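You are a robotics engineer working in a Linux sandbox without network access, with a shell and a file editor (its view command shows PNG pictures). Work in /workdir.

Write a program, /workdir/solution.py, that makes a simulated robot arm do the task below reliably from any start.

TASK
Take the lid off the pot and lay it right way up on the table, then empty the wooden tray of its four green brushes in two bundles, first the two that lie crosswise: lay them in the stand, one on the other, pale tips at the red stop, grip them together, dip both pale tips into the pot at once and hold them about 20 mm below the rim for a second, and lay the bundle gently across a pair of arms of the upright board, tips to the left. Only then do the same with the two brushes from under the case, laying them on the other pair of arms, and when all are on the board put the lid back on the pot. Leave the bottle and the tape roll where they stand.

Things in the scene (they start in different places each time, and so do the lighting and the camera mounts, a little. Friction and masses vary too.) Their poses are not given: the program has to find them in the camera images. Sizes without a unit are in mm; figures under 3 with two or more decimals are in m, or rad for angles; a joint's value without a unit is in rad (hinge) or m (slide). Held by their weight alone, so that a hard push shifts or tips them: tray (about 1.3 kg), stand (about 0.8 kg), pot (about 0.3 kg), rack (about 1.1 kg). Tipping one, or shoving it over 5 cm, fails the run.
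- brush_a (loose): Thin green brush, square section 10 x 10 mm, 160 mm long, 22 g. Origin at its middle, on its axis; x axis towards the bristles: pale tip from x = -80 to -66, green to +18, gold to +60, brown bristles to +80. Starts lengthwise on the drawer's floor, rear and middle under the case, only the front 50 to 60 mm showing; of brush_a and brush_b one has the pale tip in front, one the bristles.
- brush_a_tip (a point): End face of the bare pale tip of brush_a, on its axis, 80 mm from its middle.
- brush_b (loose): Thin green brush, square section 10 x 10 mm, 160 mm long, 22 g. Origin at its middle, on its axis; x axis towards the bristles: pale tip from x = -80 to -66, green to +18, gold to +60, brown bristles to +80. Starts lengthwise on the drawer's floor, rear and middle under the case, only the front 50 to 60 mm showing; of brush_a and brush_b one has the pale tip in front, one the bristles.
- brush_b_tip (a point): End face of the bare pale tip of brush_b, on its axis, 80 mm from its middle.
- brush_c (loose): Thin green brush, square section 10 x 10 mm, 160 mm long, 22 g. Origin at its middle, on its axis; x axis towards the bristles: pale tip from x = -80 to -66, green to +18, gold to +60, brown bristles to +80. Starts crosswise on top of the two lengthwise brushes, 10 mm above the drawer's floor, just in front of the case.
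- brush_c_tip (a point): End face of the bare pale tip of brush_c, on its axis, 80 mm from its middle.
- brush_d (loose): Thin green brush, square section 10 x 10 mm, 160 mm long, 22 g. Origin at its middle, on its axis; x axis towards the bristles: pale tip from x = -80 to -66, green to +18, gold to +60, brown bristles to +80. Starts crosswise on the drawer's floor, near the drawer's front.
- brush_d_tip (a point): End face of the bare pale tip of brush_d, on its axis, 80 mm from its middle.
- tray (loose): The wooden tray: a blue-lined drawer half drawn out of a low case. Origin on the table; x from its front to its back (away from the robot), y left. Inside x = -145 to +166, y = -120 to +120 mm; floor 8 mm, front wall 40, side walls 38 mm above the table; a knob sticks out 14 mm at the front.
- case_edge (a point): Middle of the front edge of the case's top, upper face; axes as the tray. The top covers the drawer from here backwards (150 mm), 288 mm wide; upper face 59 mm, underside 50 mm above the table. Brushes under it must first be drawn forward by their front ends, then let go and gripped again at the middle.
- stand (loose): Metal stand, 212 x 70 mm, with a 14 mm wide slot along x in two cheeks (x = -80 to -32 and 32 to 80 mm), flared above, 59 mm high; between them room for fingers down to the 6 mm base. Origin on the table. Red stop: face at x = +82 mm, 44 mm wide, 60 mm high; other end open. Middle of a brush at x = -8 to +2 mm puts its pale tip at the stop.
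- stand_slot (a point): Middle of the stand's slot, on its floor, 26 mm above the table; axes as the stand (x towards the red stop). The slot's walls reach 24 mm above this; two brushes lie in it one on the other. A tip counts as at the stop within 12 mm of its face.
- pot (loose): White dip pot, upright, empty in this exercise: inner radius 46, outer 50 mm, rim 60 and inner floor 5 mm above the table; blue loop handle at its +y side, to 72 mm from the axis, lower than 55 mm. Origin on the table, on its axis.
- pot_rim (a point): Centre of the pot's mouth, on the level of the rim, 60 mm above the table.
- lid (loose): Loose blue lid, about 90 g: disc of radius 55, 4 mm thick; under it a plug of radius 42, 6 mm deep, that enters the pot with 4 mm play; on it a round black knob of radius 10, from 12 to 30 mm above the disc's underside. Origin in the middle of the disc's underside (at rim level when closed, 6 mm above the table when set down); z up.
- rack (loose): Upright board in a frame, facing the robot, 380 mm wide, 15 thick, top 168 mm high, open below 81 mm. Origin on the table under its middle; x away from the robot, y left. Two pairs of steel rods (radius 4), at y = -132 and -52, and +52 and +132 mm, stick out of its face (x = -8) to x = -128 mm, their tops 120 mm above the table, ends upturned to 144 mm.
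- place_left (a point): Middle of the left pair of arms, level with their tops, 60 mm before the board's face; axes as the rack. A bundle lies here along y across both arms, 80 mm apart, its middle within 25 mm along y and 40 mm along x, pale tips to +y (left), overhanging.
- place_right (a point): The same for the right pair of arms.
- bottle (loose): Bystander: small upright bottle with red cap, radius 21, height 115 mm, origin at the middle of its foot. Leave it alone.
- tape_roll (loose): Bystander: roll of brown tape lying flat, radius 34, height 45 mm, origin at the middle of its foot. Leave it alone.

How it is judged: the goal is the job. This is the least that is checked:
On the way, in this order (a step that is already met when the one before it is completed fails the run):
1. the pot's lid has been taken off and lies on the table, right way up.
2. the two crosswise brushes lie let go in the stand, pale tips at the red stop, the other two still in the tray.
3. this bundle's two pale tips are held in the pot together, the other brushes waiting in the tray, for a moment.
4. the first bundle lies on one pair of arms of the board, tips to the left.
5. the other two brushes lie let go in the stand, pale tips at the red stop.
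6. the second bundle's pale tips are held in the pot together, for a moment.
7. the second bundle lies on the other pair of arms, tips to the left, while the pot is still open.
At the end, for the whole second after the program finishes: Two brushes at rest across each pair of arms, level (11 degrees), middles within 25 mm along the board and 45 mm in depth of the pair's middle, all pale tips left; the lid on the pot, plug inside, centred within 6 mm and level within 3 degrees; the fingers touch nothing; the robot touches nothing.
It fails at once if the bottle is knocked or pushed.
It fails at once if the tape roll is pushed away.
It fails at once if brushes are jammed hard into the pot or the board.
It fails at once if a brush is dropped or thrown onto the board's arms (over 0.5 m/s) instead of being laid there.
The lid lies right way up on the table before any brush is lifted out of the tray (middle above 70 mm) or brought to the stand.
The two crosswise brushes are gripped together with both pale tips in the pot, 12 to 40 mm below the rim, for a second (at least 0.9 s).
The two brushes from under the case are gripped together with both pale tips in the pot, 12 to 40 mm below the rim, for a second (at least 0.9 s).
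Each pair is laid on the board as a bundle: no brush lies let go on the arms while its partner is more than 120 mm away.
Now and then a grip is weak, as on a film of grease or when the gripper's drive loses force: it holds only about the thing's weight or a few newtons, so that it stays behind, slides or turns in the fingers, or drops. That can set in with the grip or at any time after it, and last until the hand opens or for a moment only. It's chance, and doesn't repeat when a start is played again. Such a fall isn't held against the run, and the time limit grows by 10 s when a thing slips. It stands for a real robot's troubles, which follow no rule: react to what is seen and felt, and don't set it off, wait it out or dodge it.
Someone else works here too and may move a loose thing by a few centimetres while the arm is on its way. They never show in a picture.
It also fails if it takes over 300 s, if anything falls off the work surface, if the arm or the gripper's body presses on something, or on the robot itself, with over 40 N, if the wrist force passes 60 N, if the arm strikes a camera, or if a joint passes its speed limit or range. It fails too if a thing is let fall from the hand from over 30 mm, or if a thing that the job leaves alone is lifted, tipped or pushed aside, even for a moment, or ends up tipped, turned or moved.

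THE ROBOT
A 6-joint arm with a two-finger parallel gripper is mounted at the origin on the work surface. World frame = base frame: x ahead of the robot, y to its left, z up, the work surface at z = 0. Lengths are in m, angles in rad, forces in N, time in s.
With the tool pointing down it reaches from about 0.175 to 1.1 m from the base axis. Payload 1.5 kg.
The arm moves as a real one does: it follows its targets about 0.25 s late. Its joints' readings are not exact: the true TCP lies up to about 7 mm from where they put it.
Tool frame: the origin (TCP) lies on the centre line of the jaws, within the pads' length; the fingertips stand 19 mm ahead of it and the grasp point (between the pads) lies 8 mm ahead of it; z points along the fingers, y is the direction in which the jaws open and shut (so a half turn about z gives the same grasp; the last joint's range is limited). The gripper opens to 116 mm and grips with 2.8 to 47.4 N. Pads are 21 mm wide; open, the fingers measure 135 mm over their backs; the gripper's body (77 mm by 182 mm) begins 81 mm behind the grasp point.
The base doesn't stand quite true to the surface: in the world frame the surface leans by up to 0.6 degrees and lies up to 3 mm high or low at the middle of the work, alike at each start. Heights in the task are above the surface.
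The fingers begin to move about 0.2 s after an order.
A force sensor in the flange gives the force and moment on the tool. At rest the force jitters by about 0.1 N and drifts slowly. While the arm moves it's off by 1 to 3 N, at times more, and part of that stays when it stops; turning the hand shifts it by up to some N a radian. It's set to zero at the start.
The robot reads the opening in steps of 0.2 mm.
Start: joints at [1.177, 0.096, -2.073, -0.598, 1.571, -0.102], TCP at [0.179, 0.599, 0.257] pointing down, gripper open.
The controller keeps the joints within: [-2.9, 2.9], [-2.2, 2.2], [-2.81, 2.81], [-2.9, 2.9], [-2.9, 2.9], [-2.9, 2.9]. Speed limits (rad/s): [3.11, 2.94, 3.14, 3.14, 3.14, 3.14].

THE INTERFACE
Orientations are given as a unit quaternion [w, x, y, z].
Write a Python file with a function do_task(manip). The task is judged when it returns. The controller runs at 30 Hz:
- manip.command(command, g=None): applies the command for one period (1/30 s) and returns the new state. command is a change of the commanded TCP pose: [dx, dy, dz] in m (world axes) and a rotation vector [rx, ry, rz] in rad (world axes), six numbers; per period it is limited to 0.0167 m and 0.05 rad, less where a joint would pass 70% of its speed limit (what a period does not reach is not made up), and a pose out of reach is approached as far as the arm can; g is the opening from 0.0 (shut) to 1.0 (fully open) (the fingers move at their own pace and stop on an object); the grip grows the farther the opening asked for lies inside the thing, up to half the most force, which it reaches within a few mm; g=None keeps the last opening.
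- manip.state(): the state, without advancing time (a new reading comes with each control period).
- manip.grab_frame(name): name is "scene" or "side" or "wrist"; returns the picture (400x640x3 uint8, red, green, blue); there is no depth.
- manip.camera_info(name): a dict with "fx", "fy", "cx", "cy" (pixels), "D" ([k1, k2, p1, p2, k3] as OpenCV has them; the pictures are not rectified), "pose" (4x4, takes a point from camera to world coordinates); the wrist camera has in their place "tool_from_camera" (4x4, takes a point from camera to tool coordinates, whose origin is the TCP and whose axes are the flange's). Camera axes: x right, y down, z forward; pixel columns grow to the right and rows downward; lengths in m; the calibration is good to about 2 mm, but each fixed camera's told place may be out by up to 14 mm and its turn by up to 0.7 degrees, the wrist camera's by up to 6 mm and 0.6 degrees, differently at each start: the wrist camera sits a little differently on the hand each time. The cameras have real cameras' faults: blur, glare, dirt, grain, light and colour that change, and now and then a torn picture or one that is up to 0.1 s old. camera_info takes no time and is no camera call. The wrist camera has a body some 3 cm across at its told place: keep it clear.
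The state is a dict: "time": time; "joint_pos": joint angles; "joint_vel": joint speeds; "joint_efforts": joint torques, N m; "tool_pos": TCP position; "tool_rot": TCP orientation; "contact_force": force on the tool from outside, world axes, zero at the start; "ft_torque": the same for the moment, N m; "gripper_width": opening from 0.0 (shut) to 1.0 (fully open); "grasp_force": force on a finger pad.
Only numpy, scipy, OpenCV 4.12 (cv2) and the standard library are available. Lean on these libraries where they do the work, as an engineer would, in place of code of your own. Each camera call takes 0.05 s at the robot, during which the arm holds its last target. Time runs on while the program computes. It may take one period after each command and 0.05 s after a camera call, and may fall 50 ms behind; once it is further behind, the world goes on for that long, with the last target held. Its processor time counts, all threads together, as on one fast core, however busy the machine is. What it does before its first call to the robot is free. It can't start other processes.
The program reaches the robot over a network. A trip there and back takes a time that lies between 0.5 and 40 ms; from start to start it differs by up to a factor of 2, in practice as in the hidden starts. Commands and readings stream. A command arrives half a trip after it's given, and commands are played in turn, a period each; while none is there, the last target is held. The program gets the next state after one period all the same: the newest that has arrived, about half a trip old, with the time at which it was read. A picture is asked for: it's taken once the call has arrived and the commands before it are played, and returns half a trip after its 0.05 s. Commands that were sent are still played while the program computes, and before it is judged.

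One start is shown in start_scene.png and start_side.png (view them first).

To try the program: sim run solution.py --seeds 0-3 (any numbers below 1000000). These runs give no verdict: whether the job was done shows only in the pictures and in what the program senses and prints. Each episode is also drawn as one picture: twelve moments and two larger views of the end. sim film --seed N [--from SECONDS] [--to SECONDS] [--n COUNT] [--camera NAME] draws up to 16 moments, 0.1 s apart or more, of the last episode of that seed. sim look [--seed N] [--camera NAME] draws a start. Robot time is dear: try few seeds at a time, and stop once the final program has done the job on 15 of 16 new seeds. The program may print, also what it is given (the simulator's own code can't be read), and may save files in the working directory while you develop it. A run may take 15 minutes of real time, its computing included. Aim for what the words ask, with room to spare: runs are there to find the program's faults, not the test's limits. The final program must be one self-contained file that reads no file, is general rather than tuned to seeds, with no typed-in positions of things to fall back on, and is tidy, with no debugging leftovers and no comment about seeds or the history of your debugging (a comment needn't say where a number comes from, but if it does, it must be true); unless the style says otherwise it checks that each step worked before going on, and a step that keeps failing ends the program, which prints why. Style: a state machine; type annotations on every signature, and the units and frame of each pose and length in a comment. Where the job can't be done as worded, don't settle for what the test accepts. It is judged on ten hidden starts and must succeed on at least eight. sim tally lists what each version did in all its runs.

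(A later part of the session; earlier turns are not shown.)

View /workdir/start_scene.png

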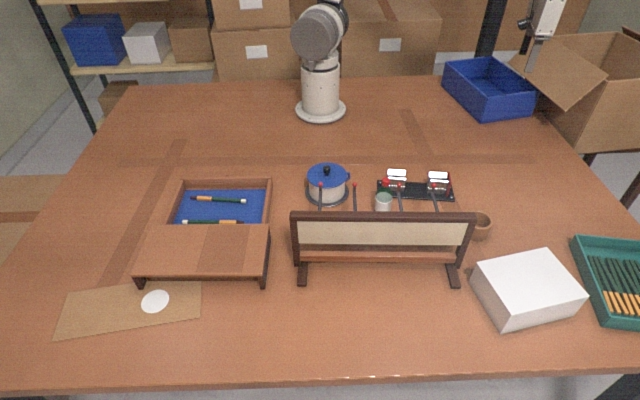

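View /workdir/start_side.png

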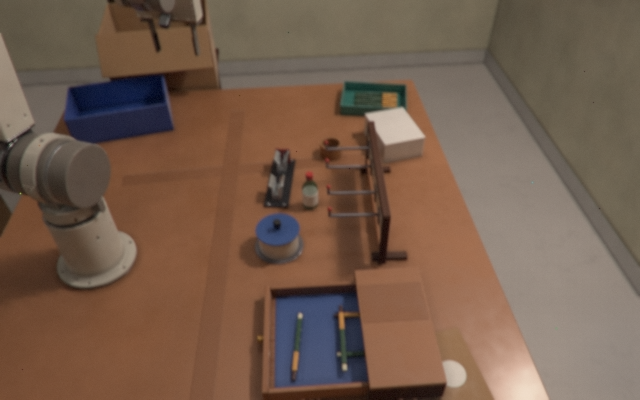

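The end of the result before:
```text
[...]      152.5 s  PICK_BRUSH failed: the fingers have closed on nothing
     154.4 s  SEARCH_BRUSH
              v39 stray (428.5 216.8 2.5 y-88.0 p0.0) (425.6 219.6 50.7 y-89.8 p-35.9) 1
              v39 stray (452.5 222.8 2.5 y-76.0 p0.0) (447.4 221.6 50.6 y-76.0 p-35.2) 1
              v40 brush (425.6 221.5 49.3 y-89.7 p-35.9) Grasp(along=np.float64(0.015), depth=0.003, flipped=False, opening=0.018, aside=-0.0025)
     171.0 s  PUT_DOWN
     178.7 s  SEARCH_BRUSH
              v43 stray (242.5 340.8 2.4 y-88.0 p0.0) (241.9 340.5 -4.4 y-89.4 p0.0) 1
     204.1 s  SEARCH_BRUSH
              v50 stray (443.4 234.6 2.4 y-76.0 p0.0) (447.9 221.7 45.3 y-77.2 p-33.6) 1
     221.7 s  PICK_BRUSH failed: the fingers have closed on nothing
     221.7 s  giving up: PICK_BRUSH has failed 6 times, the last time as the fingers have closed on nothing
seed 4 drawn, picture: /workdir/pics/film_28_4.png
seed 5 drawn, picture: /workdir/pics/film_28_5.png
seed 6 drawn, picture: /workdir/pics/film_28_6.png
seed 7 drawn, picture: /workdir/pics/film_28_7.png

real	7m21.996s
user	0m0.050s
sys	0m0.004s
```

```bash
cd /workdir && ls -la . src dev data | head -100 && wc -l src/*.py && cat src/a_head.py src/b_geom.py src/c_view.py
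```

```bash
cd /workdir && cat src/d_things.py src/e_arm.py
```

```bash
cd /workdir && cat src/f_scene.py
```

```bash
cd /workdir && cat src/g_job.py
```

```text
.:
total 856
drwxr-xr-x  6 agent agent   4096 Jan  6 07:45 .
drwxr-xr-x 23 root  root    4096 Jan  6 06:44 ..
drwxr-xr-x  2 agent agent   4096 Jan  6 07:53 data
drwxr-xr-x  2 agent agent   4096 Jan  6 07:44 dev
-rw-r--r--  1 agent agent  20437 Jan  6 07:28 logs1.txt
-rw-r--r--  1 agent agent  24861 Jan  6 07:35 logs2.txt
-rw-r--r--  1 agent agent  21198 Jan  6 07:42 logs3.txt
-rw-r--r--  1 agent agent  33667 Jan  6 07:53 logs4.txt
drwxr-xr-x  2 agent agent   4096 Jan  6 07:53 pics
-rw-r--r--  1 agent agent  85071 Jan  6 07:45 solution.py
drwxr-xr-x  2 agent agent   4096 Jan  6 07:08 src
-rw-r--r--  1 agent agent 368253 Jan  1  1970 start_scene.png
-rw-r--r--  1 agent agent 285913 Jan  1  1970 start_side.png

data:
total 713932
drwxr-xr-x 2 agent agent     4096 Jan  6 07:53 .
drwxr-xr-x 6 agent agent     4096 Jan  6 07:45 ..
-rw-r--r-- 1 agent agent  7112607 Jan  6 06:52 p3_218376790.pkl
-rw-r--r-- 1 agent agent  7112607 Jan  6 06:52 p3_218378126.pkl
-rw-r--r-- 1 agent agent  7112607 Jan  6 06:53 p3_218380916.pkl
-rw-r--r-- 1 agent agent  7112042 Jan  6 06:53 p3_218381651.pkl
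-rw-r--r-- 1 agent agent  7112607 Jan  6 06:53 p3_218397552.pkl
-rw-r--r-- 1 agent agent  7112607 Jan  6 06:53 p3_218399371.pkl
-rw-r--r-- 1 agent agent  6275107 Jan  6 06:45 probe1.pkl
-rw-r--r-- 1 agent agent 14207658 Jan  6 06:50 probe2.pkl
-rw-r--r-- 1 agent agent  8629554 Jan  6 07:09 r_219322844.pkl
-rw-r--r-- 1 agent agent 10983741 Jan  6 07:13 r_219532639.pkl
-rw-r--r-- 1 agent agent 40015257 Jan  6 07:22 r_219900402.pkl
-rw-r--r-- 1 agent agent 28809677 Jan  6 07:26 r_220232585.pkl
-rw-r--r-- 1 agent agent 23486832 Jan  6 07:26 r_220232600.pkl
-rw-r--r-- 1 agent agent 32200292 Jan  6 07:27 r_220232887.pkl
-rw-r--r-- 1 agent agent 31409418 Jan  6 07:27 r_220232892.pkl
-rw-r--r-- 1 agent agent 36857249 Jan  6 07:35 r_220689439.pkl
-rw-r--r-- 1 agent agent 37622915 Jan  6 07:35 r_220689538.pkl
-rw-r--r-- 1 agent agent 35273769 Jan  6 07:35 r_220689689.pkl
-rw-r--r-- 1 agent agent 38395357 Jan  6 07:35 r_220689861.pkl
-rw-r--r-- 1 agent agent 28171879 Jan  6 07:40 r_221016740.pkl
-rw-r--r-- 1 agent agent 20392465 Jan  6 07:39 r_221016858.pkl
-rw-r--r-- 1 agent agent 46186844 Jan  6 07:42 r_221016890.pkl
-rw-r--r-- 1 agent agent 34420086 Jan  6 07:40 r_221017147.pkl
-rw-r--r-- 1 agent agent 40810020 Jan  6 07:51 r_221548440.pkl
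-rw-r--r-- 1 agent agent 67108864 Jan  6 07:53 r_221548442.pkl
-rw-r--r-- 1 agent agent 39960373 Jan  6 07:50 r_221548550.pkl
-rw-r--r-- 1 agent agent 67108864 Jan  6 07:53 r_221548691.pkl

dev:
total 168
drwxr-xr-x 2 agent agent  4096 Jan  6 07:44 .
drwxr-xr-x 6 agent agent  4096 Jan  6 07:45 ..
-rw-r--r-- 1 agent agent   126 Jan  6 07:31 brief.sh
-rw-r--r-- 1 agent agent   113 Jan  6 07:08 build.sh
-rw-r--r-- 1 agent agent   346 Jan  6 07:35 ends.py
-rw-r--r-- 1 agent agent  2243 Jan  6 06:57 geo.py
-rw-r--r-- 1 agent agent  1294 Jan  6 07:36 inject.py
-rw-r--r-- 1 agent agent  1622 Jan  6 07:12 ld.py
-rw-r--r-- 1 agent agent   839 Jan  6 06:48 lib.py
-rw-r--r-- 1 agent agent   200 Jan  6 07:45 plan.txt
-rw-r--r-- 1 agent agent  1667 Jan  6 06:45 probe1.py
-rw-r--r-- 1 agent agent  2451 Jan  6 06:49 probe2.py
-rw-r--r-- 1 agent agent  1565 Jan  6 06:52 probe3.py
-rw-r--r-- 1 agent agent  1345 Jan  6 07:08 rec.py
-rw-r--r-- 1 agent agent  1598 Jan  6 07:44 replay.py
-rw-r--r-- 1 agent agent 89255 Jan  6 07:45 run.py
-rw-r--r-- 1 agent agent  1834 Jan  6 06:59 t_fing.py
-rw-r--r-- 1 agent agent  1963 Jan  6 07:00 t_fing2.py
-rw-r--r-- 1 agent agent  1127 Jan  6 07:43 t_stray.py
-rw-r--r-- 1 agent agent  2507 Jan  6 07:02 t_things.py
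-rw-r--r-- 1 agent agent   578 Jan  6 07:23 touch.py

src:
total 104
drwxr-xr-x 2 agent agent  4096 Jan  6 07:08 .
drwxr-xr-x 6 agent agent  4096 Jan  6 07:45 ..
-rw-r--r-- 1 agent agent  1079 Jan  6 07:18 a_head.py
-rw-r--r-- 1 agent agent  3634 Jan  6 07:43 b_geom.py
-rw-r--r-- 1 agent agent 12187 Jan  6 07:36 c_view.py
-rw-r--r-- 1 agent agent 18998 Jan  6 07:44 d_things.py
-rw-r--r-- 1 agent agent  8983 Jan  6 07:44 e_arm.py
-rw-r--r-- 1 agent agent  7541 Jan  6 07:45 f_scene.py
-rw-r--r-- 1 agent agent 34194 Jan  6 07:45 g_job.py
   26 src/a_head.py
  101 src/b_geom.py
  247 src/c_view.py
  334 src/d_things.py
  190 src/e_arm.py
  128 src/f_scene.py
  699 src/g_job.py
 1725 total
"""Bundle four brushes in pairs, dip each pair in the pot and lay it on the board.

A state machine (class Job) does the task with the wrist camera and the force sensor. Each
thing is found by matching a colour template in a top-down picture and then fitting its outline
to the picture's edges; it is measured again just before the hand goes to it.

Lengths are in m, angles in rad, forces in N and times in s, unless a comment says pixels.
A pose is a 4x4 matrix that takes points from a thing's own frame to the world (base) frame,
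unless a comment names another frame. Things' own frames are those of the task description.
"""
from collections import Counter
from collections.abc import Callable, Sequence
from dataclasses import dataclass, field, replace
from enum import Enum, auto
from functools import cached_property
from itertools import product
from typing import Any, TypeVar

import cv2
import numpy as np
from numpy.typing import ArrayLike, NDArray
from scipy.optimize import least_squares
from scipy.spatial.transform import Rotation

Array = NDArray[np.floating]

# ---------------------------------------------------------------------------------------------
# Sizes (m), each in its thing's own frame
# ---------------------------------------------------------------------------------------------
FULL_OPENING = 0.116
FINGERTIP = 0.019  # tool z of the fingertips
FINGER_THICKNESS = 0.0095  # along tool y, pad included
PAD_THICKNESS = 0.003
PAD_HALF_WIDTH = 0.0105  # along tool x

BRUSH_HALF = 0.080  # half length; the pale tip is at -x
BRUSH_SIDE = 0.010
BRUSH_BODY = np.array(list(product((-0.083, 0.083), (-0.007, 0.007), (-0.015, 0.005))))  # holds a bundle
PALE_END, GREEN_END, GOLD_END = -0.066, 0.018, 0.060  # brush x where each colour ends

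TRAY_FRONT, TRAY_SIDE, TRAY_FLOOR = -0.145, 0.120, 0.008  # inside x, inside |y|, z
CASE_EDGE, CASE_UNDER, CASE_TOP = 0.040, 0.050, 0.059  # tray x (seen in pictures), z, z

STAND_HALF_X, STAND_HALF_Y, STAND_BASE = 0.106, 0.035, 0.006  # base plate
STOP_FACE, STOP_HALF_Y, STOP_TOP = 0.082, 0.022, 0.060
SLOT_FLOOR = 0.026

POT_INNER, POT_OUTER, POT_RIM = 0.046, 0.050, 0.060
LID_RADIUS, LID_THICKNESS, LID_PLUG = 0.055, 0.004, 0.006
KNOB_RADIUS, KNOB_TOP = 0.010, 0.030

ROD_Y = (-0.132, -0.052, 0.052, 0.132)
ROD_TOP = 0.120
BALL_X, BALL_Z = -0.128, 0.139  # the red balls on the rods' upturned ends
PLACES = ((-0.068, 0.092), (-0.068, -0.092))  # rack x, y of the left and the right pair of arms

BOTTLE_RADIUS, BOTTLE_TOP = 0.021, 0.115
TAPE_RADIUS, TAPE_TOP = 0.034, 0.045


class Failure(Exception):
    """A step did not work; the text says why."""


class Unseen(Failure):
    """A thing could not be made out in a picture."""


class Slipped(Unseen):
    """The load does not show where it was gripped."""


class Dropped(Failure):
    """The load has left the fingers."""


# ---------------------------------------------------------------------------------------------
# Poses
# ---------------------------------------------------------------------------------------------
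def make_pose(position: ArrayLike, yaw: float = 0.0, pitch: float = 0.0, roll: float = 0.0) -> Array:
    """Pose at `position` (m), turned about z, then its own y, then its own x (rad)."""
    pose = np.eye(4)
    pose[:3, :3] = Rotation.from_euler("ZYX", [yaw, pitch, roll]).as_matrix()
    pose[:3, 3] = position
    return pose


def transform(pose: Array, points: ArrayLike) -> Array:
    """Points (m) given in the pose's own frame, in its parent frame."""
    return np.asarray(points, float) @ pose[:3, :3].T + pose[:3, 3]


def local(pose: Array, points: ArrayLike) -> Array:
    """Points (m) given in the pose's parent frame, in its own frame."""
    return (np.asarray(points, float) - pose[:3, 3]) @ pose[:3, :3]


def yaw_of(pose: Array) -> float:
    """Heading (rad) of the pose's x axis."""
    return float(np.arctan2(pose[1, 0], pose[0, 0]))


def pitch_of(pose: Array) -> float:
    """How far (rad) the pose's x axis points below the horizontal."""
    return float(-np.arcsin(pose[2, 0]))


def wrap(angle: float) -> float:
    """The same angle within -pi..pi."""
    return (angle + np.pi) % (2 * np.pi) - np.pi


def gap(a: Array, b: Array) -> float:
    """Horizontal distance (m) between two poses."""
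    return float(np.linalg.norm(a[:2, 3] - b[:2, 3]))


def box_corners(xs: ArrayLike, ys: ArrayLike, zs: ArrayLike) -> Array:
    """All points (m) with these coordinates, one per row."""
    return np.stack(np.meshgrid(xs, ys, zs), -1).reshape(-1, 3)


def ramp(values: Array, zero_at: float, one_at: float) -> Array:
    """Soft threshold from 0 to 1."""
    return np.clip((values - zero_at) / (one_at - zero_at), 0.0, 1.0)


# ---------------------------------------------------------------------------------------------
# Pictures
# ---------------------------------------------------------------------------------------------
TABLE_TINT = np.array([0.35, 0.0, -0.28], np.float32)  # log colour of the wood under white light


@dataclass
class View:
    """A rectified wrist picture and where it was taken."""

    image: NDArray[np.uint8]
    intrinsics: Array  # 3x3, pixels
    tool: Array  # pose of the tool
    mount: Array  # pose of the camera in the tool frame
    opening: float  # m between the pads
    hidden: tuple[Array, ...] = ()  # corners (world, m) of convex bodies to be left out of account

    @cached_property
    def camera(self) -> Array:
        """Pose of the camera."""
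        return self.tool @ self.mount

    @cached_property
    def cues(self) -> dict[str, Array]:
        """Per-pixel evidence for each colour, with the light's colour taken from the wood."""
        rgb = cv2.GaussianBlur(self.image.astype(np.float32), (0, 0), 0.7)
        some = rgb[:320:4, ::4].reshape(-1, 3)
        wood = some[(some[:, 0] > some[:, 1]) & (some[:, 1] > some[:, 2])]
        table = np.median(wood if len(wood) > 100 else some, axis=0)
        balanced = rgb * (np.exp(TABLE_TINT) / np.maximum(table, 1.0))
        r, g, b = cv2.split(cv2.log(balanced + 0.03))
        light = (r + g + b) / 3
        lit = ramp(light, -1.7, -1.2)
        blue = ramp(b - np.maximum(r, g), 0.08, 0.28)
        bright = ramp(light - cv2.blur(light, (41, 41)), 0.02, 0.18)
        return {
            "blue": blue * lit,
            "green": ramp(g - (r + b) / 2, 0.0, 0.14) * ramp(r - g, 0.22, 0.05) * ramp(light, -2.3, -1.8),
            "red": ramp((r + b) / 2 - g, 0.10, 0.30) * ramp(r - g, 0.20, 0.35) * lit,
            "gold": ramp(g - b, 0.08, 0.28) * ramp(r - g, 0.50, 0.38) * ramp(r - g, -0.05, 0.08) * bright,
            "grey": ramp(b - r, -0.42, -0.15) * (1 - blue),
            "pale": ramp(b - r, -0.55, -0.35) * bright,
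            "redness": r,
            "light": balanced.mean(axis=2),
            "colour": balanced,
        }

    @cached_property
    def clear(self) -> Array:
        """1 where the picture shows the scene, 0 behind the hand and the hidden bodies."""
        inner, outer = self.opening / 2 - 0.001, self.opening / 2 + FINGER_THICKNESS + 0.002
        parts = [box_corners((0.0, 0.026), (-0.095, 0.095), (-0.110, -0.096))]
        for side in (-1, 1):
            parts += [box_corners((-0.012, 0.012), (side * inner, side * outer), (-0.075, FINGERTIP + 0.001)),
                      box_corners((-0.016, 0.016), (side * inner, side * (inner + 0.040)), (-0.096, -0.073))]
        mask = np.ones(self.image.shape[:2], np.float32)
        for corners in [transform(self.tool, part) for part in parts] + list(self.hidden):
            pixels = np.clip(self.project(corners), -1e4, 1e4)
            cv2.fillConvexPoly(mask, cv2.convexHull(pixels.round().astype(np.int32)), 0.0)
        return mask

    def project(self, points: ArrayLike) -> Array:
        """Pixels of world points (m)."""
        rays = local(self.camera, points) @ self.intrinsics.T
        return rays[..., :2] / np.maximum(rays[..., 2:], 1e-3)

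    def unproject(self, pixels: ArrayLike, height: float) -> Array:
        """World points (m) at world z = `height` that show at these pixels."""
        pixels = np.atleast_2d(pixels)
        rays = np.c_[pixels, np.ones(len(pixels))] @ np.linalg.inv(self.intrinsics).T @ self.camera[:3, :3].T
        return self.camera[:3, 3] + rays * (height - self.camera[2, 3]) / rays[:, 2:]

    def top_down(self, picture: Array, corner: Array, height: float, cell: float, size: tuple[int, int]) -> Array:
        """Resample on the plane at world z = `height`: columns along x, rows along y, from `corner` (m)."""
        grid = np.array([[cell, 0, corner[0]], [0, cell, corner[1]], [0, 0, height], [0, 0, 1]])
        homography = self.intrinsics @ np.linalg.inv(self.camera)[:3] @ grid
        return cv2.warpPerspective(picture, homography, size, flags=cv2.INTER_LINEAR | cv2.WARP_INVERSE_MAP)


def sample(picture: Array, pixels: Array) -> Array:
    """Values at a two-dimensional array of pixels; 0 outside the picture."""
    return cv2.remap(picture, pixels.astype(np.float32), None, cv2.INTER_LINEAR)


# ---------------------------------------------------------------------------------------------
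# Coarse search: colour templates in top-down pictures
# ---------------------------------------------------------------------------------------------
@dataclass(frozen=True)
class Patch:
    """A level area of a template. It scores `weight` times the mean of (cue - 0.5), and 0 where hidden."""

    cue: str
    height: float  # z in the thing's frame, m
    polygon: Array  # corners, x and y in the thing's frame, m
    weight: float


def rectangle(x0: float, x1: float, y0: float, y1: float) -> Array:
    """Corners (m), anticlockwise."""
    return np.array([[x0, y0], [x1, y0], [x1, y1], [x0, y1]])


def circle(radius: float, count: int = 48) -> Array:
    """Points (m) round the origin, anticlockwise, the first repeated at the end."""
    angles = np.linspace(0, 2 * np.pi, count + 1)
    return radius * np.c_[np.cos(angles), np.sin(angles)]


def ring(inner: float, outer: float) -> Array:
    """Polygon (m) of the area between two circles."""
    return np.r_[circle(outer), circle(inner)[::-1]]


@dataclass
class Scores:
    """Best template score and its yaw for each cell of a top-down grid."""

    score: Array
    yaw: Array  # rad
    corner: Array  # world position (m) of the thing's origin in cell (0, 0)
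    cell: float  # m

    def best(self) -> tuple[Array, float]:
        """Pose and score of the best match."""
        row, column = np.unravel_index(np.argmax(self.score), self.score.shape)
        position = self.corner + self.cell * np.array([column, row, 0])
        return make_pose(position, self.yaw[row, column]), float(self.score[row, column])

    def positions(self) -> Array:
        """World position (m) of each cell."""
        rows, columns = np.indices(self.score.shape)
        return self.corner + self.cell * np.dstack([columns, rows, 0 * rows])


def match(views: Sequence[View], template: Sequence[Patch], centre: ArrayLike, reach: ArrayLike,
          yaws: ArrayLike, cell: float) -> Scores:
    """Score a template with its origin within `reach` (m in x and y) of `centre` (world, m)."""
    centre = np.asarray(centre, float)
    margin = int(max(np.linalg.norm(patch.polygon, axis=1).max() for patch in template) / cell) + 1
    cells = np.ceil(np.broadcast_to(reach, 2) / cell).astype(int)
    size = tuple(int(n) for n in 2 * (cells + margin) + 1)
    corner = centre[:2] - (cells + margin) * cell
    layers = {}
    for cue, height in {(patch.cue, patch.height) for patch in template}:
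        plane = (corner, centre[2] + height, cell, size)
        seen = sum(view.top_down(view.clear, *plane) for view in views)
        total = sum(view.top_down(view.clear * (view.cues[cue] - 0.5), *plane) for view in views)
        layers[cue, height] = total / np.maximum(seen, 1.0)
    yaws = np.atleast_1d(yaws)
    scores = []
    for yaw in yaws:
        turn = make_pose((0, 0, 0), yaw)[:2, :2]
        kernels = {key: np.zeros((2 * margin + 1,) * 2, np.float32) for key in layers}
        for patch in template:
            corners = np.round(16 * (patch.polygon @ turn.T / cell + margin)).astype(np.int32)
            area = cv2.fillPoly(np.zeros((2 * margin + 1,) * 2, np.float32), [corners], 1.0, shift=4)
            kernels[patch.cue, patch.height] += area * (patch.weight / area.sum())
        scores.append(sum(cv2.matchTemplate(layers[key], kernels[key], cv2.TM_CCORR) for key in layers))
    return Scores(np.max(scores, axis=0), yaws[np.argmax(scores, axis=0)], centre - np.r_[cells * cell, 0.0], cell)


# ---------------------------------------------------------------------------------------------
# Fine measurement: outlines fitted to edges
# ---------------------------------------------------------------------------------------------
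@dataclass(frozen=True)
class Edge:
    """A line of an outline. Its cue falls from left to right of it, seen from above.

    The cue "colour" stands for any change of colour, either way.
    """

    cue: str
    points: Array  # in the thing's frame, m


def line(cue: str, start: ArrayLike, end: ArrayLike, count: int) -> Edge:
    """A straight edge of `count` points between two points (thing's frame, m)."""
    return Edge(cue, np.linspace(start, end, count))


def hoop(cue: str, radius: float, height: float) -> Edge:
    """A level circle round the thing's z axis (m), with the cue inside."""
    points = circle(radius, 72)
    return Edge(cue, np.c_[points, np.full(len(points), height)])


def find_edge(view: View, edge: Edge, pose: Array, reach: float, masked: bool) -> tuple[Array, Array, Array]:
    """Search `reach` pixels to both sides of an edge of the thing at `pose`.

    Returns the points that were found (thing's frame, m), their pixels and the edge's normals there.
    """
    pixels = view.project(transform(pose, edge.points))
    tangents = np.gradient(pixels, axis=0)
    normals = np.c_[-tangents[:, 1], tangents[:, 0]] / np.linalg.norm(tangents, axis=1, keepdims=True)
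    steps = np.arange(-reach - 1, reach + 1.01, 0.25)
    probes = pixels[:, None] + steps[:, None] * normals[:, None]
    in_view = sample(view.clear if masked else np.ones_like(view.clear), probes).min(axis=1) > 0.99
    profile = sample(view.cues[edge.cue], probes)
    fall = profile[:, :-8] - profile[:, 8:]
    if edge.cue == "colour":
        fall = np.linalg.norm(fall, axis=2)
    steps = steps[4:-4]
    peak = np.argmax(fall * np.exp(-0.5 * (steps / reach) ** 2), axis=1)
    height = fall[np.arange(len(peak)), peak]
    crest = np.maximum(fall - 0.7 * height[:, None], 0) * (np.abs(steps - steps[peak, None]) <= 2)
    offset = crest @ steps / np.maximum(crest.sum(axis=1), 1e-9)
    found = in_view & (height > 0.07) & (np.abs(steps[peak]) < reach)
    return edge.points[found], (pixels + offset[:, None] * normals)[found], normals[found]


def fit(sights: Sequence[tuple[View, Sequence[Edge]]], pose: Array, slack: ArrayLike,
        reaches: Sequence[float] = (6, 3, 2.5), masked: bool = True) -> tuple[Array, Array]:
    """Move `pose` until the outlines lie on the pictures' edges.

    `slack` is how far the pose may be out along (m) and about (rad) its own x, y and z.
    Returns the pose and, for each line of the outlines, the share of its points that lie on an edge.
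    """
    slack = np.asarray(slack, float)
    tolerance = reaches[-1] / 2  # pixels
    change = np.zeros(6)  # in units of the slack

    def moved(amount: Array) -> Array:
        x, y, z, roll, pitch, yaw = amount * slack
        return pose @ make_pose((x, y, z), yaw, pitch, roll)

    def misses(amount: Array) -> Array:
        trial = moved(amount)
        pixel_errors = [((view.project(transform(trial, points)) - pixels) * normals).sum(axis=1)
                        for view, points, pixels, normals in found]
        return np.concatenate(pixel_errors + [amount])

    def loss(squares: Array) -> Array:
        """Cauchy loss on the pixel errors, plain squares on the change of pose."""
        rho = np.array([np.log1p(squares), 1 / (1 + squares), -1 / (1 + squares) ** 2])
        rho[:, -6:] = [squares[-6:], np.ones(6), np.zeros(6)]
        return rho

    for reach in reaches:
        hits = [[find_edge(view, edge, moved(change), reach, masked) for edge in outline] for view, outline in sights]
        found = [(view, *map(np.concatenate, zip(*view_hits))) for (view, _), view_hits in zip(sights, hits)]
        change = least_squares(misses, change, loss=loss, f_scale=reach / 3, max_nfev=12).x
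    ends = np.cumsum([len(points) for view_hits in hits for points, _, _ in view_hits])
    on_edge = np.split(np.abs(misses(change)) < tolerance, ends)[:-1]
    sizes = [len(edge.points) for _, outline in sights for edge in outline]
    return moved(change), np.array([part.sum() for part in on_edge]) / sizes
```

```text
# ---------------------------------------------------------------------------------------------
# The things. `near` is a pose to search round and `reach` how far (m).
# ---------------------------------------------------------------------------------------------
BRUSH_LIKENESS = 0.55  # the least that counts as a brush
JUNCTIONS = ((PALE_END, 1), (GREEN_END, -1), (GOLD_END, 1))  # brush x (m), and +1 where it gets darker with x


def yaw_range(middle: float, spread: float, step: float) -> Array:
    """Yaws (rad) up to `spread` degrees from `middle` (rad), `step` degrees apart."""
    return middle + np.radians(np.arange(-spread, spread + step / 2, step))


def slab(cue: str, height: float, box: tuple[float, float, float, float], width: float) -> list[Patch]:
    """Template of the box x0, x1, y0, y1 (m), with a strip of `width` (m) inside and outside each border."""
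    x0, x1, y0, y1 = box
    patches = [Patch(cue, height, rectangle(*box), 0.4)]
    for out, weight in ((width, -0.25), (-width, 0.15)):
        strips = [(x0 - out, x0, y0, y1), (x1, x1 + out, y0, y1), (x0, x1, y0 - out, y0), (x0, x1, y1, y1 + out)]
        patches += [Patch(cue, height, rectangle(*strip), weight) for strip in strips]
    return patches


def finger_outline(opening: float) -> list[Edge]:
    """The fingers' silhouette as the wrist camera sees it (tool frame, m)."""
    edges = []
    for side in (-1, 1):
        y = side * opening / 2
        edges += [line("colour", (0.0106, y + side * 0.0091, 0.017), (0.0106, y + side * 0.0102, -0.035), 20),
                  line("colour", (0.0106, y + side * 0.008, FINGERTIP), (0.0106, y + side * 0.004, FINGERTIP), 6)]
        if opening > 0.06:
            y += side * 0.0003
            edges += [line("colour", (0.008, y, FINGERTIP), (-0.009, y, FINGERTIP), 10),
                      line("colour", (-0.0099, y, 0.017), (-0.0099, y, -0.020), 14)]
    return edges


def calibrate_mount(views: Sequence[View]) -> Array:
    """The camera's true pose in the tool frame, from where the fingers show in its pictures."""
    sights = [(replace(view, tool=np.eye(4)), finger_outline(view.opening)) for view in views]
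    steps = np.arange(-0.008, 0.0081, 0.001)
    shifts = box_corners(steps, steps, steps)[:, None]
    votes = np.zeros(len(shifts))
    for view, outline in sights:
        colour = view.cues["colour"]
        slope = np.sqrt((cv2.Sobel(colour, -1, 1, 0) ** 2 + cv2.Sobel(colour, -1, 0, 1) ** 2).sum(axis=2)) / 8
        slope = cv2.GaussianBlur(np.minimum(slope, 0.08), (0, 0), 1.0)
        votes += sample(slope, view.project(np.concatenate([edge.points for edge in outline]) + shifts)).sum(axis=1)
    hand, share = fit(sights, make_pose(shifts[np.argmax(votes), 0]), [0.002] * 3 + [0.003, 0.003, 0.006],
                      (4, 2.5, 2.5), masked=False)
    if share.mean() < 0.55:
        raise Unseen("the fingers do not show clearly in the wrist picture")
    return np.linalg.inv(hand) @ views[0].mount


def spot_lid(views: Sequence[View], near: Array, reach: ArrayLike) -> Array:
    """Rough pose of the lid, at the height of `near`."""
    template = [Patch("blue", LID_THICKNESS, ring(0.020, LID_RADIUS - 0.004), 1.0),
                Patch("blue", LID_THICKNESS, ring(LID_RADIUS + 0.003, LID_RADIUS + 0.015), -1.0)]
    pose, score = match(views, template, near[:3, 3], reach, 0.0, 0.002).best()
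    if score < 0.4:
        raise Unseen("the lid is not to be seen")
    return pose


def measure_lid(view: View, near: Array, reach: float) -> Array:
    """Pose of the lid, taken as level."""
    slack = (0.01, 0.01, 0.03, 0, 0, 0)
    pose, _ = fit([(view, [hoop("blue", LID_RADIUS, LID_THICKNESS)])], spot_lid([view], near, reach), slack, (20, 8, 3))
    pose, share = fit([(view, [hoop("colour", LID_RADIUS, LID_THICKNESS)])], pose, slack, (2.5, 2))
    if share[0] < 0.4:
        raise Unseen("the lid's edge does not fit")
    return pose


def spot_knob(view: View, lid: Array) -> Array:
    """Pose of a level lid that would have its knob where the knob of the lid near `lid` shows."""
    template = [Patch("blue", KNOB_TOP - 0.006, circle(KNOB_RADIUS), -1.0),
                Patch("blue", KNOB_TOP - 0.006, ring(KNOB_RADIUS + 0.003, KNOB_RADIUS + 0.009), 1.0)]
    pose, score = match([view], template, lid[:3, 3], 0.018, 0.0, 0.001).best()
    if score < 0.2:
        raise Unseen("the lid's knob does not show")
    return pose


def measure_pot(view: View, near: Array, reach: float) -> Array:
    """Pose of the open pot, at the height of `near`."""
    template = [Patch("pale", POT_RIM, ring(POT_INNER, POT_OUTER), 1.0),
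                Patch("pale", POT_RIM, ring(POT_OUTER + 0.002, POT_OUTER + 0.006), -0.5),
                Patch("grey", POT_RIM, circle(POT_OUTER), 0.5),
                Patch("grey", POT_RIM, ring(POT_OUTER + 0.003, POT_OUTER + 0.015), -0.3)]
    pose, score = match([view], template, near[:3, 3], reach, 0.0, 0.001).best()
    inner = hoop("light", POT_INNER, POT_RIM)
    outline = [hoop("light", POT_OUTER, POT_RIM), replace(inner, points=inner.points[::-1])]
    pose, share = fit([(view, outline)], pose, (0.003, 0.003, 0, 0, 0, 0), (4, 2.5, 2.5))
    dbg('pot', pose, score, share, (pose-near)[:3,3]*1000)
    if score < 0.3 or share.mean() < 0.35:
        raise Unseen("the pot's rim does not fit")
    return pose


def spot_bottle(views: Sequence[View], near: Array, reach: ArrayLike) -> Array | None:
    """Rough pose of the bottle, from its red cap; None if it does not show."""
    template = [Patch("red", BOTTLE_TOP - 0.004, circle(0.009), 1.0),
                Patch("red", BOTTLE_TOP - 0.004, ring(0.016, 0.024), -2.0)]
    pose, score = match(views, template, near[:3, 3], reach, 0.0, 0.002).best()
    return pose if score > 0.85 else None


def spot_tape(views: Sequence[View], near: Array, reach: ArrayLike) -> Array | None:
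    """Rough pose of the tape roll, from its light top round its dark hollow; None if it does not show."""
    template = [Patch("gold", TAPE_TOP, ring(TAPE_RADIUS - 0.007, TAPE_RADIUS - 0.001), 1.0),
                Patch("gold", TAPE_TOP, ring(0.014, TAPE_RADIUS - 0.011), -0.6),
                Patch("gold", TAPE_TOP, ring(TAPE_RADIUS + 0.003, TAPE_RADIUS + 0.008), -0.4)]
    pose, score = match(views, template, near[:3, 3], reach, 0.0, 0.002).best()
    return pose if score > 0.2 else None


def stand_plate() -> list[Patch]:
    """Template of the stand's base plate."""
    return slab("grey", STAND_BASE, (-STAND_HALF_X, STAND_HALF_X, -STAND_HALF_Y, STAND_HALF_Y), 0.012)


def spot_stand(views: Sequence[View], near: Array, reach: ArrayLike) -> Array:
    """Rough pose of the stand; the red stop tells which way round it is."""
    stop = Patch("red", 0.050, rectangle(STOP_FACE - 0.003, STOP_FACE + 0.009, -STOP_HALF_Y, STOP_HALF_Y), 0.4)
    pose, score = match(views, [*stand_plate(), stop], near[:3, 3], reach, yaw_range(0, 180, 5), 0.004).best()
    if score < 0.2:
        raise Unseen("the stand is not to be seen")
    return pose


def measure_stand(view: View, near: Array, height_slack: float) -> Array:
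    """Pose of the stand from the edges of its base plate; its height may change by `height_slack` (m)."""
    corners = np.c_[rectangle(-STAND_HALF_X, STAND_HALF_X, -STAND_HALF_Y, STAND_HALF_Y), np.full(4, STAND_BASE)]
    pose, _ = match([view], stand_plate(), near[:3, 3], 0.06, yaw_range(yaw_of(near), 21, 3), 0.002).best()
    for cue, reaches in (("grey", (12, 5)), ("colour", (3, 2))):
        outline = [line(cue, corners[i - 1], corners[i], 40 if i % 2 else 20) for i in range(4)]
        pose, share = fit([(view, outline)], pose, (0.005, 0.005, height_slack, 0, 0, 0.05), reaches)
    if share[0::2].max() < 0.45 or share[1::2].sum() < 0.6:
        raise Unseen("the stand's edges do not fit")
    return pose


def facing_stop(view: View, stand: Array) -> Array:
    """The stand's pose, turned by half a turn if the red stop shows at its other end."""
    stop = box_corners(STOP_FACE + np.array([0.001, 0.003]), np.linspace(-0.018, 0.018, 10), STOP_TOP)
    poses = stand, stand @ make_pose((0, 0, 0), np.pi)
    red = [sample(view.cues["red"], view.project(transform(pose, stop))[None]).mean() for pose in poses]
    dbg('red', *red)
    return poses[int(red[1] > red[0] + 0.1)]


def spot_rack(views: Sequence[View], near: Array, reach: ArrayLike, yaws: Array) -> Array:
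    """Rough pose of the rack, from its rods and their red ends."""
    template = []
    for y in ROD_Y:
        template += [Patch("red", BALL_Z, circle(0.0035) + (0, y), 0.25),
                     Patch("red", BALL_Z, ring(0.009, 0.014) + (0, y), -0.25),
                     Patch("grey", ROD_TOP, rectangle(0.015, 0.100, y - 0.002, y + 0.002), 0.1)]
    anchor = transform(near, (BALL_X, 0, 0))
    pose, score = match(views, template, anchor, reach, yaws, 0.002).best()
    if score < 0.15:
        raise Unseen("the board's arms are not to be seen")
    return pose @ make_pose((-BALL_X, 0, 0))


def measure_rack(view: View, near: Array) -> Array:
    """Pose of the rack, at the height of `near`, from the red ends of its rods."""
    pose = spot_rack([view], near, 0.05, yaw_range(yaw_of(near), 12, 1.5))
    outline = [Edge("red", np.c_[circle(0.005, 24) + (BALL_X, y), np.full(25, BALL_Z)]) for y in ROD_Y]
    pose, share = fit([(view, outline)], pose, (0.006, 0.006, 0.001, 0, 0, 0.04), (6, 5))
    if np.sum(share > 0.4) < 2:
        raise Unseen("the ends of the board's arms do not fit")
    return make_pose((*pose[:2, 3], near[2, 3]), yaw_of(pose))


def spot_tray(views: Sequence[View], near: Array, reach: ArrayLike, yaws: Array) -> Array:
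    """Rough pose of the tray, from the open part of its blue lining."""
    template = slab("blue", 0.025, (TRAY_FRONT, CASE_EDGE, -TRAY_SIDE, TRAY_SIDE), 0.025)
    pose, score = match(views, template, near[:3, 3], reach, yaws, 0.004).best()
    if score < 0.35:
        raise Unseen("the tray is not to be seen")
    return pose


def measure_tray(view: View, near: Array) -> Array:
    """Pose of the tray, at the height of `near`, with the camera over the open drawer."""
    pose = spot_tray([view], near, 0.06, yaw_range(yaw_of(near), 15, 3))
    front, side, floor = TRAY_FRONT, TRAY_SIDE, TRAY_FLOOR
    case = CASE_UNDER if local(pose, view.camera[:3, 3])[0] < CASE_EDGE else CASE_TOP
    outline = [line("blue", (front, side - 0.01, floor), (front, 0.01 - side, floor), 30),
               line("blue", (front + 0.01, -side, floor), (0.01, -side, floor), 20),
               line("blue", (CASE_EDGE, -0.085, case), (CASE_EDGE, 0.085, case), 30),
               line("blue", (0.01, side, floor), (front + 0.01, side, floor), 20)]
    pose, share = fit([(view, outline)], pose, (0.01, 0.01, 0, 0, 0, 0.05), (14, 6, 4))
    if share[0::2].max() < 0.4 or share[1::2].max() < 0.4:
        raise Unseen("the drawer's edges do not fit")
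    return pose


def spot_brushes(views: Sequence[View], near: Array, reach: ArrayLike, yaws: Array) -> list[Array]:
    """Rough poses of the brushes that show, best first, at the height of `near`."""
    half = BRUSH_SIDE / 2
    template = [Patch("green", 0.0, rectangle(PALE_END, GREEN_END, -0.004, 0.004), 0.6),
                Patch("green", 0.0, rectangle(PALE_END, GREEN_END, half + 0.003, half + 0.008), -0.25),
                Patch("green", 0.0, rectangle(PALE_END, GREEN_END, -half - 0.008, -half - 0.003), -0.25),
                Patch("green", 0.0, rectangle(-BRUSH_HALF, PALE_END, -0.004, 0.004), -0.15),
                Patch("green", 0.0, rectangle(GREEN_END, GOLD_END, -0.004, 0.004), -0.2),
                Patch("gold", 0.0, rectangle(GREEN_END, GOLD_END, -0.004, 0.004), 0.25),
                Patch("pale", 0.0, rectangle(-BRUSH_HALF, PALE_END, -0.004, 0.004), 0.2)]
    scores = match(views, template, near[:3, 3], reach, yaws, 0.002)
    poses = []
    while (best := scores.best())[1] > 0.35:
        poses.append(best[0])
        offsets = np.abs(local(best[0], scores.positions()))
        scores.score[(offsets[..., 0] < 0.1) & (offsets[..., 1] < 0.009)
                     & (np.abs(np.sin(scores.yaw - yaw_of(best[0]))) < 0.4)] = 0
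        scores.score[np.linalg.norm(offsets, axis=2) < 0.009] = 0
    return poses


def brush_outline(view: View, pose: Array, side_cue: str) -> list[Edge]:
    """The sides of a brush and the colour changes on its top (brush frame, m)."""
    half = BRUSH_SIDE / 2
    camera_y = local(pose, view.camera[:3, 3])[1]
    left_z, right_z = (-half if camera_y > half else half), (-half if camera_y < -half else half)
    edges = [line("light", (x, -side * 0.003, half), (x, side * 0.003, half), 10) for x, side in JUNCTIONS]
    for cue, start, end, count in (("green", PALE_END, GREEN_END, 16), ("gold", GREEN_END, GOLD_END, 10)):
        edges += [line(side_cue or cue, (start + 0.003, -half, right_z), (end - 0.003, -half, right_z), count),
                  line(side_cue or cue, (end - 0.003, half, left_z), (start + 0.003, half, left_z), count)]
    return edges


def along_brush(view: View, picture: Array, poses: Array, xs: ArrayLike) -> Array:
    """A picture's values at brush x = `xs` (m) on the top of a brush, one row for each of the poses."""
    points = box_corners(xs, (-0.002, 0.002), BRUSH_SIDE / 2)
    return sample(picture, view.project(points @ poses[:, :3, :3].transpose(0, 2, 1) + poses[:, None, :3, 3]))


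def junction_steps(view: View, poses: Array) -> tuple[Array, Array]:
    """Contrast at each colour change (rows) of a brush at each of the poses (columns), and whether it shows."""
    offsets = np.array([0.0015, 0.003, 0.005])
    steps, shown = [], []
    for x, side in JUNCTIONS:
        xs = x - side * offsets, x + side * offsets
        lighter, darker = (along_brush(view, view.cues["redness"], poses, part).mean(axis=1) for part in xs)
        steps.append(lighter - darker)
        shown.append(along_brush(view, view.clear, poses, np.concatenate(xs)).min(axis=1) > 0.99)
    return np.array(steps) * shown, np.array(shown)


def brush_likeness(view: View, poses: Array) -> Array:
    """For each of the poses, how well the parts of a brush that would show there do so, from 0 to 1."""
    steps, shown = junction_steps(view, poses)
    junctions = ramp(steps, 0.1, 0.4).sum(axis=0) / np.maximum(shown.sum(axis=0), 1)
    xs = np.linspace(PALE_END + 0.004, GREEN_END - 0.004, 20)
    seen = along_brush(view, view.clear, poses, xs)
    green = (along_brush(view, view.cues["green"], poses, xs) * seen).sum(axis=1) / np.maximum(seen.sum(axis=1), 1.0)
    return junctions * np.where(seen.mean(axis=1) > 0.4, ramp(green, 0.1, 0.45), shown.sum(axis=0) > 1)


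def fit_brush(views: Sequence[View], near: Array, slack: ArrayLike,
              first_reaches: Sequence[float] = (9, 5)) -> tuple[Array, float]:
    """Pose of a brush within a few mm of `near`, and its likeness in the worst view; see fit for the rest."""
    pose = near
    for side_cue, reaches in (("", first_reaches), ("colour", (3, 2.5))):
        pose, _ = fit([(view, brush_outline(view, pose, side_cue)) for view in views], pose, slack, reaches)
    pose = make_pose(pose[:3, 3], yaw_of(pose), pitch_of(pose))
    return pose, min(float(brush_likeness(view, pose[None])[0]) for view in views)


def level_slack(height: float) -> tuple[float, ...]:
    """Slack for a level brush whose height may be out by `height` (m)."""
    return 0.005, 0.005, height, 0, 0, 0.06


def measure_brush(view: View, near: Array) -> Array:
    """Pose of the brush within a few mm of `near`, at the same height and slope."""
    pose, likeness = fit_brush([view], near, level_slack(0.0))
    if likeness < BRUSH_LIKENESS:
        raise Unseen("the brush is not where it was expected")
    return pose


def measure_fallen_brush(views: Sequence[View], level: Array, table: float) -> tuple[Array, float]:
    """Pose and likeness of a brush at any height and slope above world z = `table` (m), from two views.

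    `level` is a level pose that fits the first view.
    """
    anchor = make_pose((GREEN_END, 0, BRUSH_SIDE / 2))
    sight = (level @ anchor)[:3, 3] - views[0].camera[:3, 3]
    hinge = np.cross(level[:3, 0], sight)  # turning about this keeps the brush on its line in the first view
    axes = Rotation.from_rotvec(np.outer(np.radians(np.arange(-50, 51, 2)), hinge / np.linalg.norm(hinge))).apply(level[:3, 0])
    turns = np.array([make_pose((0, 0, 0), np.arctan2(y, x), -np.arcsin(z)) @ np.linalg.inv(anchor)
                      @ make_pose((slide, 0, 0)) for (x, y, z), slide in product(axes, (-0.003, 0.0, 0.003))])
    heights = table + np.arange(0.008, 0.150, 0.003)
    shifts = np.array([make_pose(views[0].camera[:3, 3] + sight * (z - views[0].camera[2, 3]) / sight[2]) for z in heights])
    poses = (shifts[:, None] @ turns).reshape(-1, 4, 4)
    poses = poses[poses[:, 2, 3] - BRUSH_HALF * np.abs(poses[:, 2, 0]) > table - 0.002]
    contrast = sum(junction_steps(view, poses)[0].clip(max=0.8).sum(axis=0)
                   + along_brush(view, view.cues["green"], poses, np.linspace(PALE_END, GREEN_END, 8)).mean(axis=1)
                   for view in views)
    pose, likeness = fit_brush(views, poses[np.argmax(contrast)], (0.005, 0.005, 0.003, 0, 0.04, 0.06), (5, 4))
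    if abs(pitch_of(pose)) < np.radians(3.5):  # a level brush's length tells its height more exactly
        pose, _ = fit_brush(views[:1], make_pose(pose[:3, 3], yaw_of(pose)), level_slack(0.004))
    return pose, likeness


def measure_held_brush(view: View, near: Array) -> Array:
    """Pose in the tool frame of the brush between the pads, which may have slid a little from `near`."""
    slides = np.arange(-0.016, 0.0161, 0.002)
    poses = np.array([view.tool @ near @ make_pose((slide, 0, 0)) for slide in slides])
    start = poses[np.argmax(brush_likeness(view, poses) - 10 * np.abs(slides))]
    pose, likeness = fit_brush([view], start, (0.003, 0, 0, 0, 0.03, 0))
    slide = local(view.tool @ near, pose[:3, 3])[0]
    turn = pitch_of(pose) - pitch_of(start)
    dbg('held', slide*1000, np.degrees(turn), likeness)
    if likeness < BRUSH_LIKENESS or abs(turn) > np.radians(8):
        raise Slipped("the brush has moved in the fingers")
    return near @ make_pose((slide, 0, 0))


def spot_front_end(view: View, near: Array, reach: ArrayLike, yaws: Array) -> Array | None:
    """Front end of a brush that lies lengthwise on the blue lining, x along it to the back."""
    half = BRUSH_SIDE / 2
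    template = [Patch("blue", 0.0, rectangle(0.0, 0.040, -half, half), -1.0),
                Patch("blue", 0.0, rectangle(0.0, 0.040, half + 0.002, half + 0.008), 0.35),
                Patch("blue", 0.0, rectangle(0.0, 0.040, -half - 0.008, -half - 0.002), 0.35),
                Patch("blue", 0.0, rectangle(-0.008, 0.0, -half, half), 0.5),
                Patch("blue", 0.0, rectangle(0.0, 0.008, -half, half), -0.2)]
    pose, score = match([view], template, near[:3, 3], reach, yaws, 0.001).best()
    return pose if score > 0.6 else None


# ---------------------------------------------------------------------------------------------
# The arm
# ---------------------------------------------------------------------------------------------
RATE = 30  # commands per s
TURN_SPEED = 1.35  # rad/s
FINGER_CREEP = 0.004  # m/s; the arm is so stiff that a faster touch with the fingers nears the force limit
LOAD_CREEP = 0.006  # m/s; a load gives way in the pads
SQUEEZE = 0.002  # m that the opening asked for lies inside a gripped thing
FIRM_GRIP = 12.0  # N on a pad; a sound grip gives about twice this
WRIST_RANGE = 2.75  # rad to either side that the last joint may use
UP = np.array([0.0, 0.0, 1.0])


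def tool_pose(position: ArrayLike, yaw: float, pitch: float = 0.0) -> Array:
    """Tool pointing down at `position` (world, m), its x axis heading `yaw` and dipped by `pitch`."""
    return make_pose(position, yaw, pitch, np.pi)


def raised(pose: Array, height: float) -> Array:
    """The pose moved up by `height` (m)."""
    return make_pose((0, 0, height)) @ pose


def wrist_turn(pose: Array) -> float:
    """Roughly how far (rad) the last joint is from the middle of its range at this tool pose."""
    x, y = pose[:2, 3]
    return wrap(yaw_of(pose) - np.arctan2(y, x) + 0.14)


@dataclass
class Guard:
    """What counts as a collision in a move."""

    rest_force: Array  # N, world axes
    limit: float  # N of change
    retreat: Array  # world direction back the way the tool came


class Arm:
    """Moves, grips and takes wrist pictures."""

    def __init__(self, manip: Any) -> None:
        self.manip = manip
        self.state = manip.state()
        self.target = self.pose  # the commanded tool pose
        self.gripped_width: float | None = None  # m, while something is in the hand
        self.guard: Guard | None = None
        info = manip.camera_info("wrist")
        self.intrinsics = np.array([[info["fx"], 0, info["cx"]], [0, info["fy"], info["cy"]], [0, 0, 1]])
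        self.rectify = cv2.initUndistortRectifyMap(self.intrinsics, np.asarray(info["D"]), None, self.intrinsics,
                                                   (640, 400), cv2.CV_32FC1)
        self.mount = np.asarray(info["tool_from_camera"])  # pose of the camera in the tool frame

    @property
    def pose(self) -> Array:
        """Measured pose of the tool."""
        pose = make_pose(self.state["tool_pos"])
        pose[:3, :3] = Rotation.from_quat(self.state["tool_rot"], scalar_first=True).as_matrix()
        return pose

    @property
    def opening(self) -> float:
        """Distance (m) between the pads."""
        return self.state["gripper_width"] * FULL_OPENING

    @property
    def force(self) -> Array:
        """Force (N, world axes) on the tool; only its changes mean anything."""
        return np.asarray(self.state["contact_force"])

    @property
    def grip_is_firm(self) -> bool:
        """Whether the pads press as they should."""
        return self.state["grasp_force"] > FIRM_GRIP

    def step(self, pose: Array | None = None, opening: float | None = None) -> None:
        """Command a tool pose and an opening (m) for one period; None keeps the last."""
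        pose = self.target if pose is None else pose
        turn = Rotation.from_matrix(pose[:3, :3] @ self.target[:3, :3].T).as_rotvec()
        self.state = self.manip.command(np.r_[pose[:3, 3] - self.target[:3, 3], turn],
                                        None if opening is None else opening / FULL_OPENING)
        self.target = pose
        if self.gripped_width is not None and self.opening < self.gripped_width - 0.7 * SQUEEZE:
            self.gripped_width = None
            raise Dropped("the thing has slipped out of the fingers")

    def wait(self, duration: float) -> None:
        """Hold the target for `duration` (s)."""
        for _ in range(round(duration * RATE)):
            self.step()

    def move(self, goal: Array, speed: float = 0.4, opening: float | None = None, force_limit: float = 25.0) -> None:
        """Send the tool straight to `goal` at `speed` (m/s); returns before the arm has caught up.

        Until the next move, a change of the force by `force_limit` (N) counts as a collision.
        """
        if abs(wrist_turn(goal)) > WRIST_RANGE:
            raise Failure("the wrist cannot turn that far")
        start, end = (np.r_[pose[:3, 3], yaw_of(pose), pitch_of(pose)] for pose in (self.target, goal))
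        change = end - start
        wrist_change = wrist_turn(goal) - wrist_turn(self.target)
        change[3] += 2 * np.pi * round((wrist_change - change[3]) / (2 * np.pi))
        duration = max(np.linalg.norm(change[:3]) / speed, np.linalg.norm(change[3:]) / TURN_SPEED,
                       abs(wrist_change) / (1.3 * TURN_SPEED))
        periods = int(duration * RATE) + 1
        profile = np.convolve(np.ones(periods), np.ones(min(periods + 2, 7)))
        self.guard = Guard(self.force, force_limit, -change[:3])
        for share in np.cumsum(profile) / profile.sum():
            x, y, z, yaw, pitch = start + share * change
            self.step(tool_pose((x, y, z), yaw, pitch), opening)
            self.check_guard()

    def check_guard(self) -> None:
        """On a collision, draw back and fail."""
        guard = self.guard
        if guard is not None and np.linalg.norm(self.force - guard.rest_force) > guard.limit:
            self.guard = None
            self.back_off(guard.retreat, 0.008)
            self.wait(0.4)
            raise Failure("the hand has run into something")

    def back_off(self, direction: Array, distance: float) -> None:
        """Shift the target at once along a world direction, to `distance` (m) beyond the measured position."""
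        direction = direction / max(np.linalg.norm(direction), 1e-9)
        shift = direction * (distance + (self.pose[:3, 3] - self.target[:3, 3]) @ direction)
        periods = int(np.linalg.norm(shift) / 0.016) + 1
        for _ in range(periods):
            self.step(make_pose(shift / periods) @ self.target)

    def settle(self) -> None:
        """Wait until the arm stands still at its target, making up for motion that the controller left out."""
        for _ in range(2):
            for period in range(int(1.2 * RATE)):
                self.step()
                self.check_guard()
                distance = np.linalg.norm(self.target[:3, 3] - self.pose[:3, 3])
                turn = Rotation.from_matrix(self.target[:3, :3] @ self.pose[:3, :3].T).magnitude()
                if period > 5 and distance < 0.003 and turn < 0.015 and np.abs(self.state["joint_vel"]).max() < 0.012:
                    return
            goal, self.target = self.target, self.pose
            self.move(goal, 0.1, force_limit=7.0)
        self.wait(1.0)
        self.target = self.pose
        raise Failure("the arm cannot reach the pose")

    def creep_down(self, height: float, speed: float, touch_force: float) -> bool:
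        """Sink at `speed` (m/s) to world z = `height` (m); True if a touch of `touch_force` (N) stops it."""
        self.guard, forces = None, []
        for _ in range(int((self.pose[2, 3] - height + 0.003) / speed * RATE)):
            if self.pose[2, 3] < height + 0.0005:
                break
            forces.append(self.force[2])
            if forces[-1] - np.median(forces[:6]) > touch_force:
                self.back_off(UP, 0.0)
                return True
            self.step(raised(self.target, -speed / RATE))
        return False

    def set_opening(self, opening: float) -> None:
        """Move the fingers to `opening` (m) and wait until they stop."""
        self.gripped_width = self.guard = None
        widths = []
        while len(widths) < 2 * RATE and (len(widths) < 11 or np.ptp(widths[-4:]) > 0.0003):
            self.step(opening=opening)
            widths.append(self.opening)

    def grip(self, width: float) -> None:
        """Close on a thing of `width` (m)."""
        self.set_opening(width - SQUEEZE)
        self.wait(0.15)
        if self.opening < width - 0.7 * SQUEEZE:
            raise Failure("the fingers have closed on nothing")
        if self.opening > width + 0.003:
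            raise Failure(f"the fingers have closed on something {self.opening * 1000:.0f} mm wide")
        if not self.grip_is_firm:
            raise Failure(f"the grip is only {self.state['grasp_force']:.1f} N")
        self.gripped_width = width

    def look(self) -> View:
        """Stand still and take the median of three pictures, which drops torn ones and grain."""
        self.settle()
        pose = self.pose
        a, b, c = (self.manip.grab_frame("wrist") for _ in range(3))
        median = np.maximum(np.minimum(a, b), np.minimum(np.maximum(a, b), c))
        self.step()
        pose[:3, 3] = (pose[:3, 3] + self.pose[:3, 3]) / 2
        image = cv2.remap(cv2.medianBlur(median, 3), *self.rectify, cv2.INTER_LINEAR)
        return View(image, self.intrinsics, pose, self.mount, self.opening)
```

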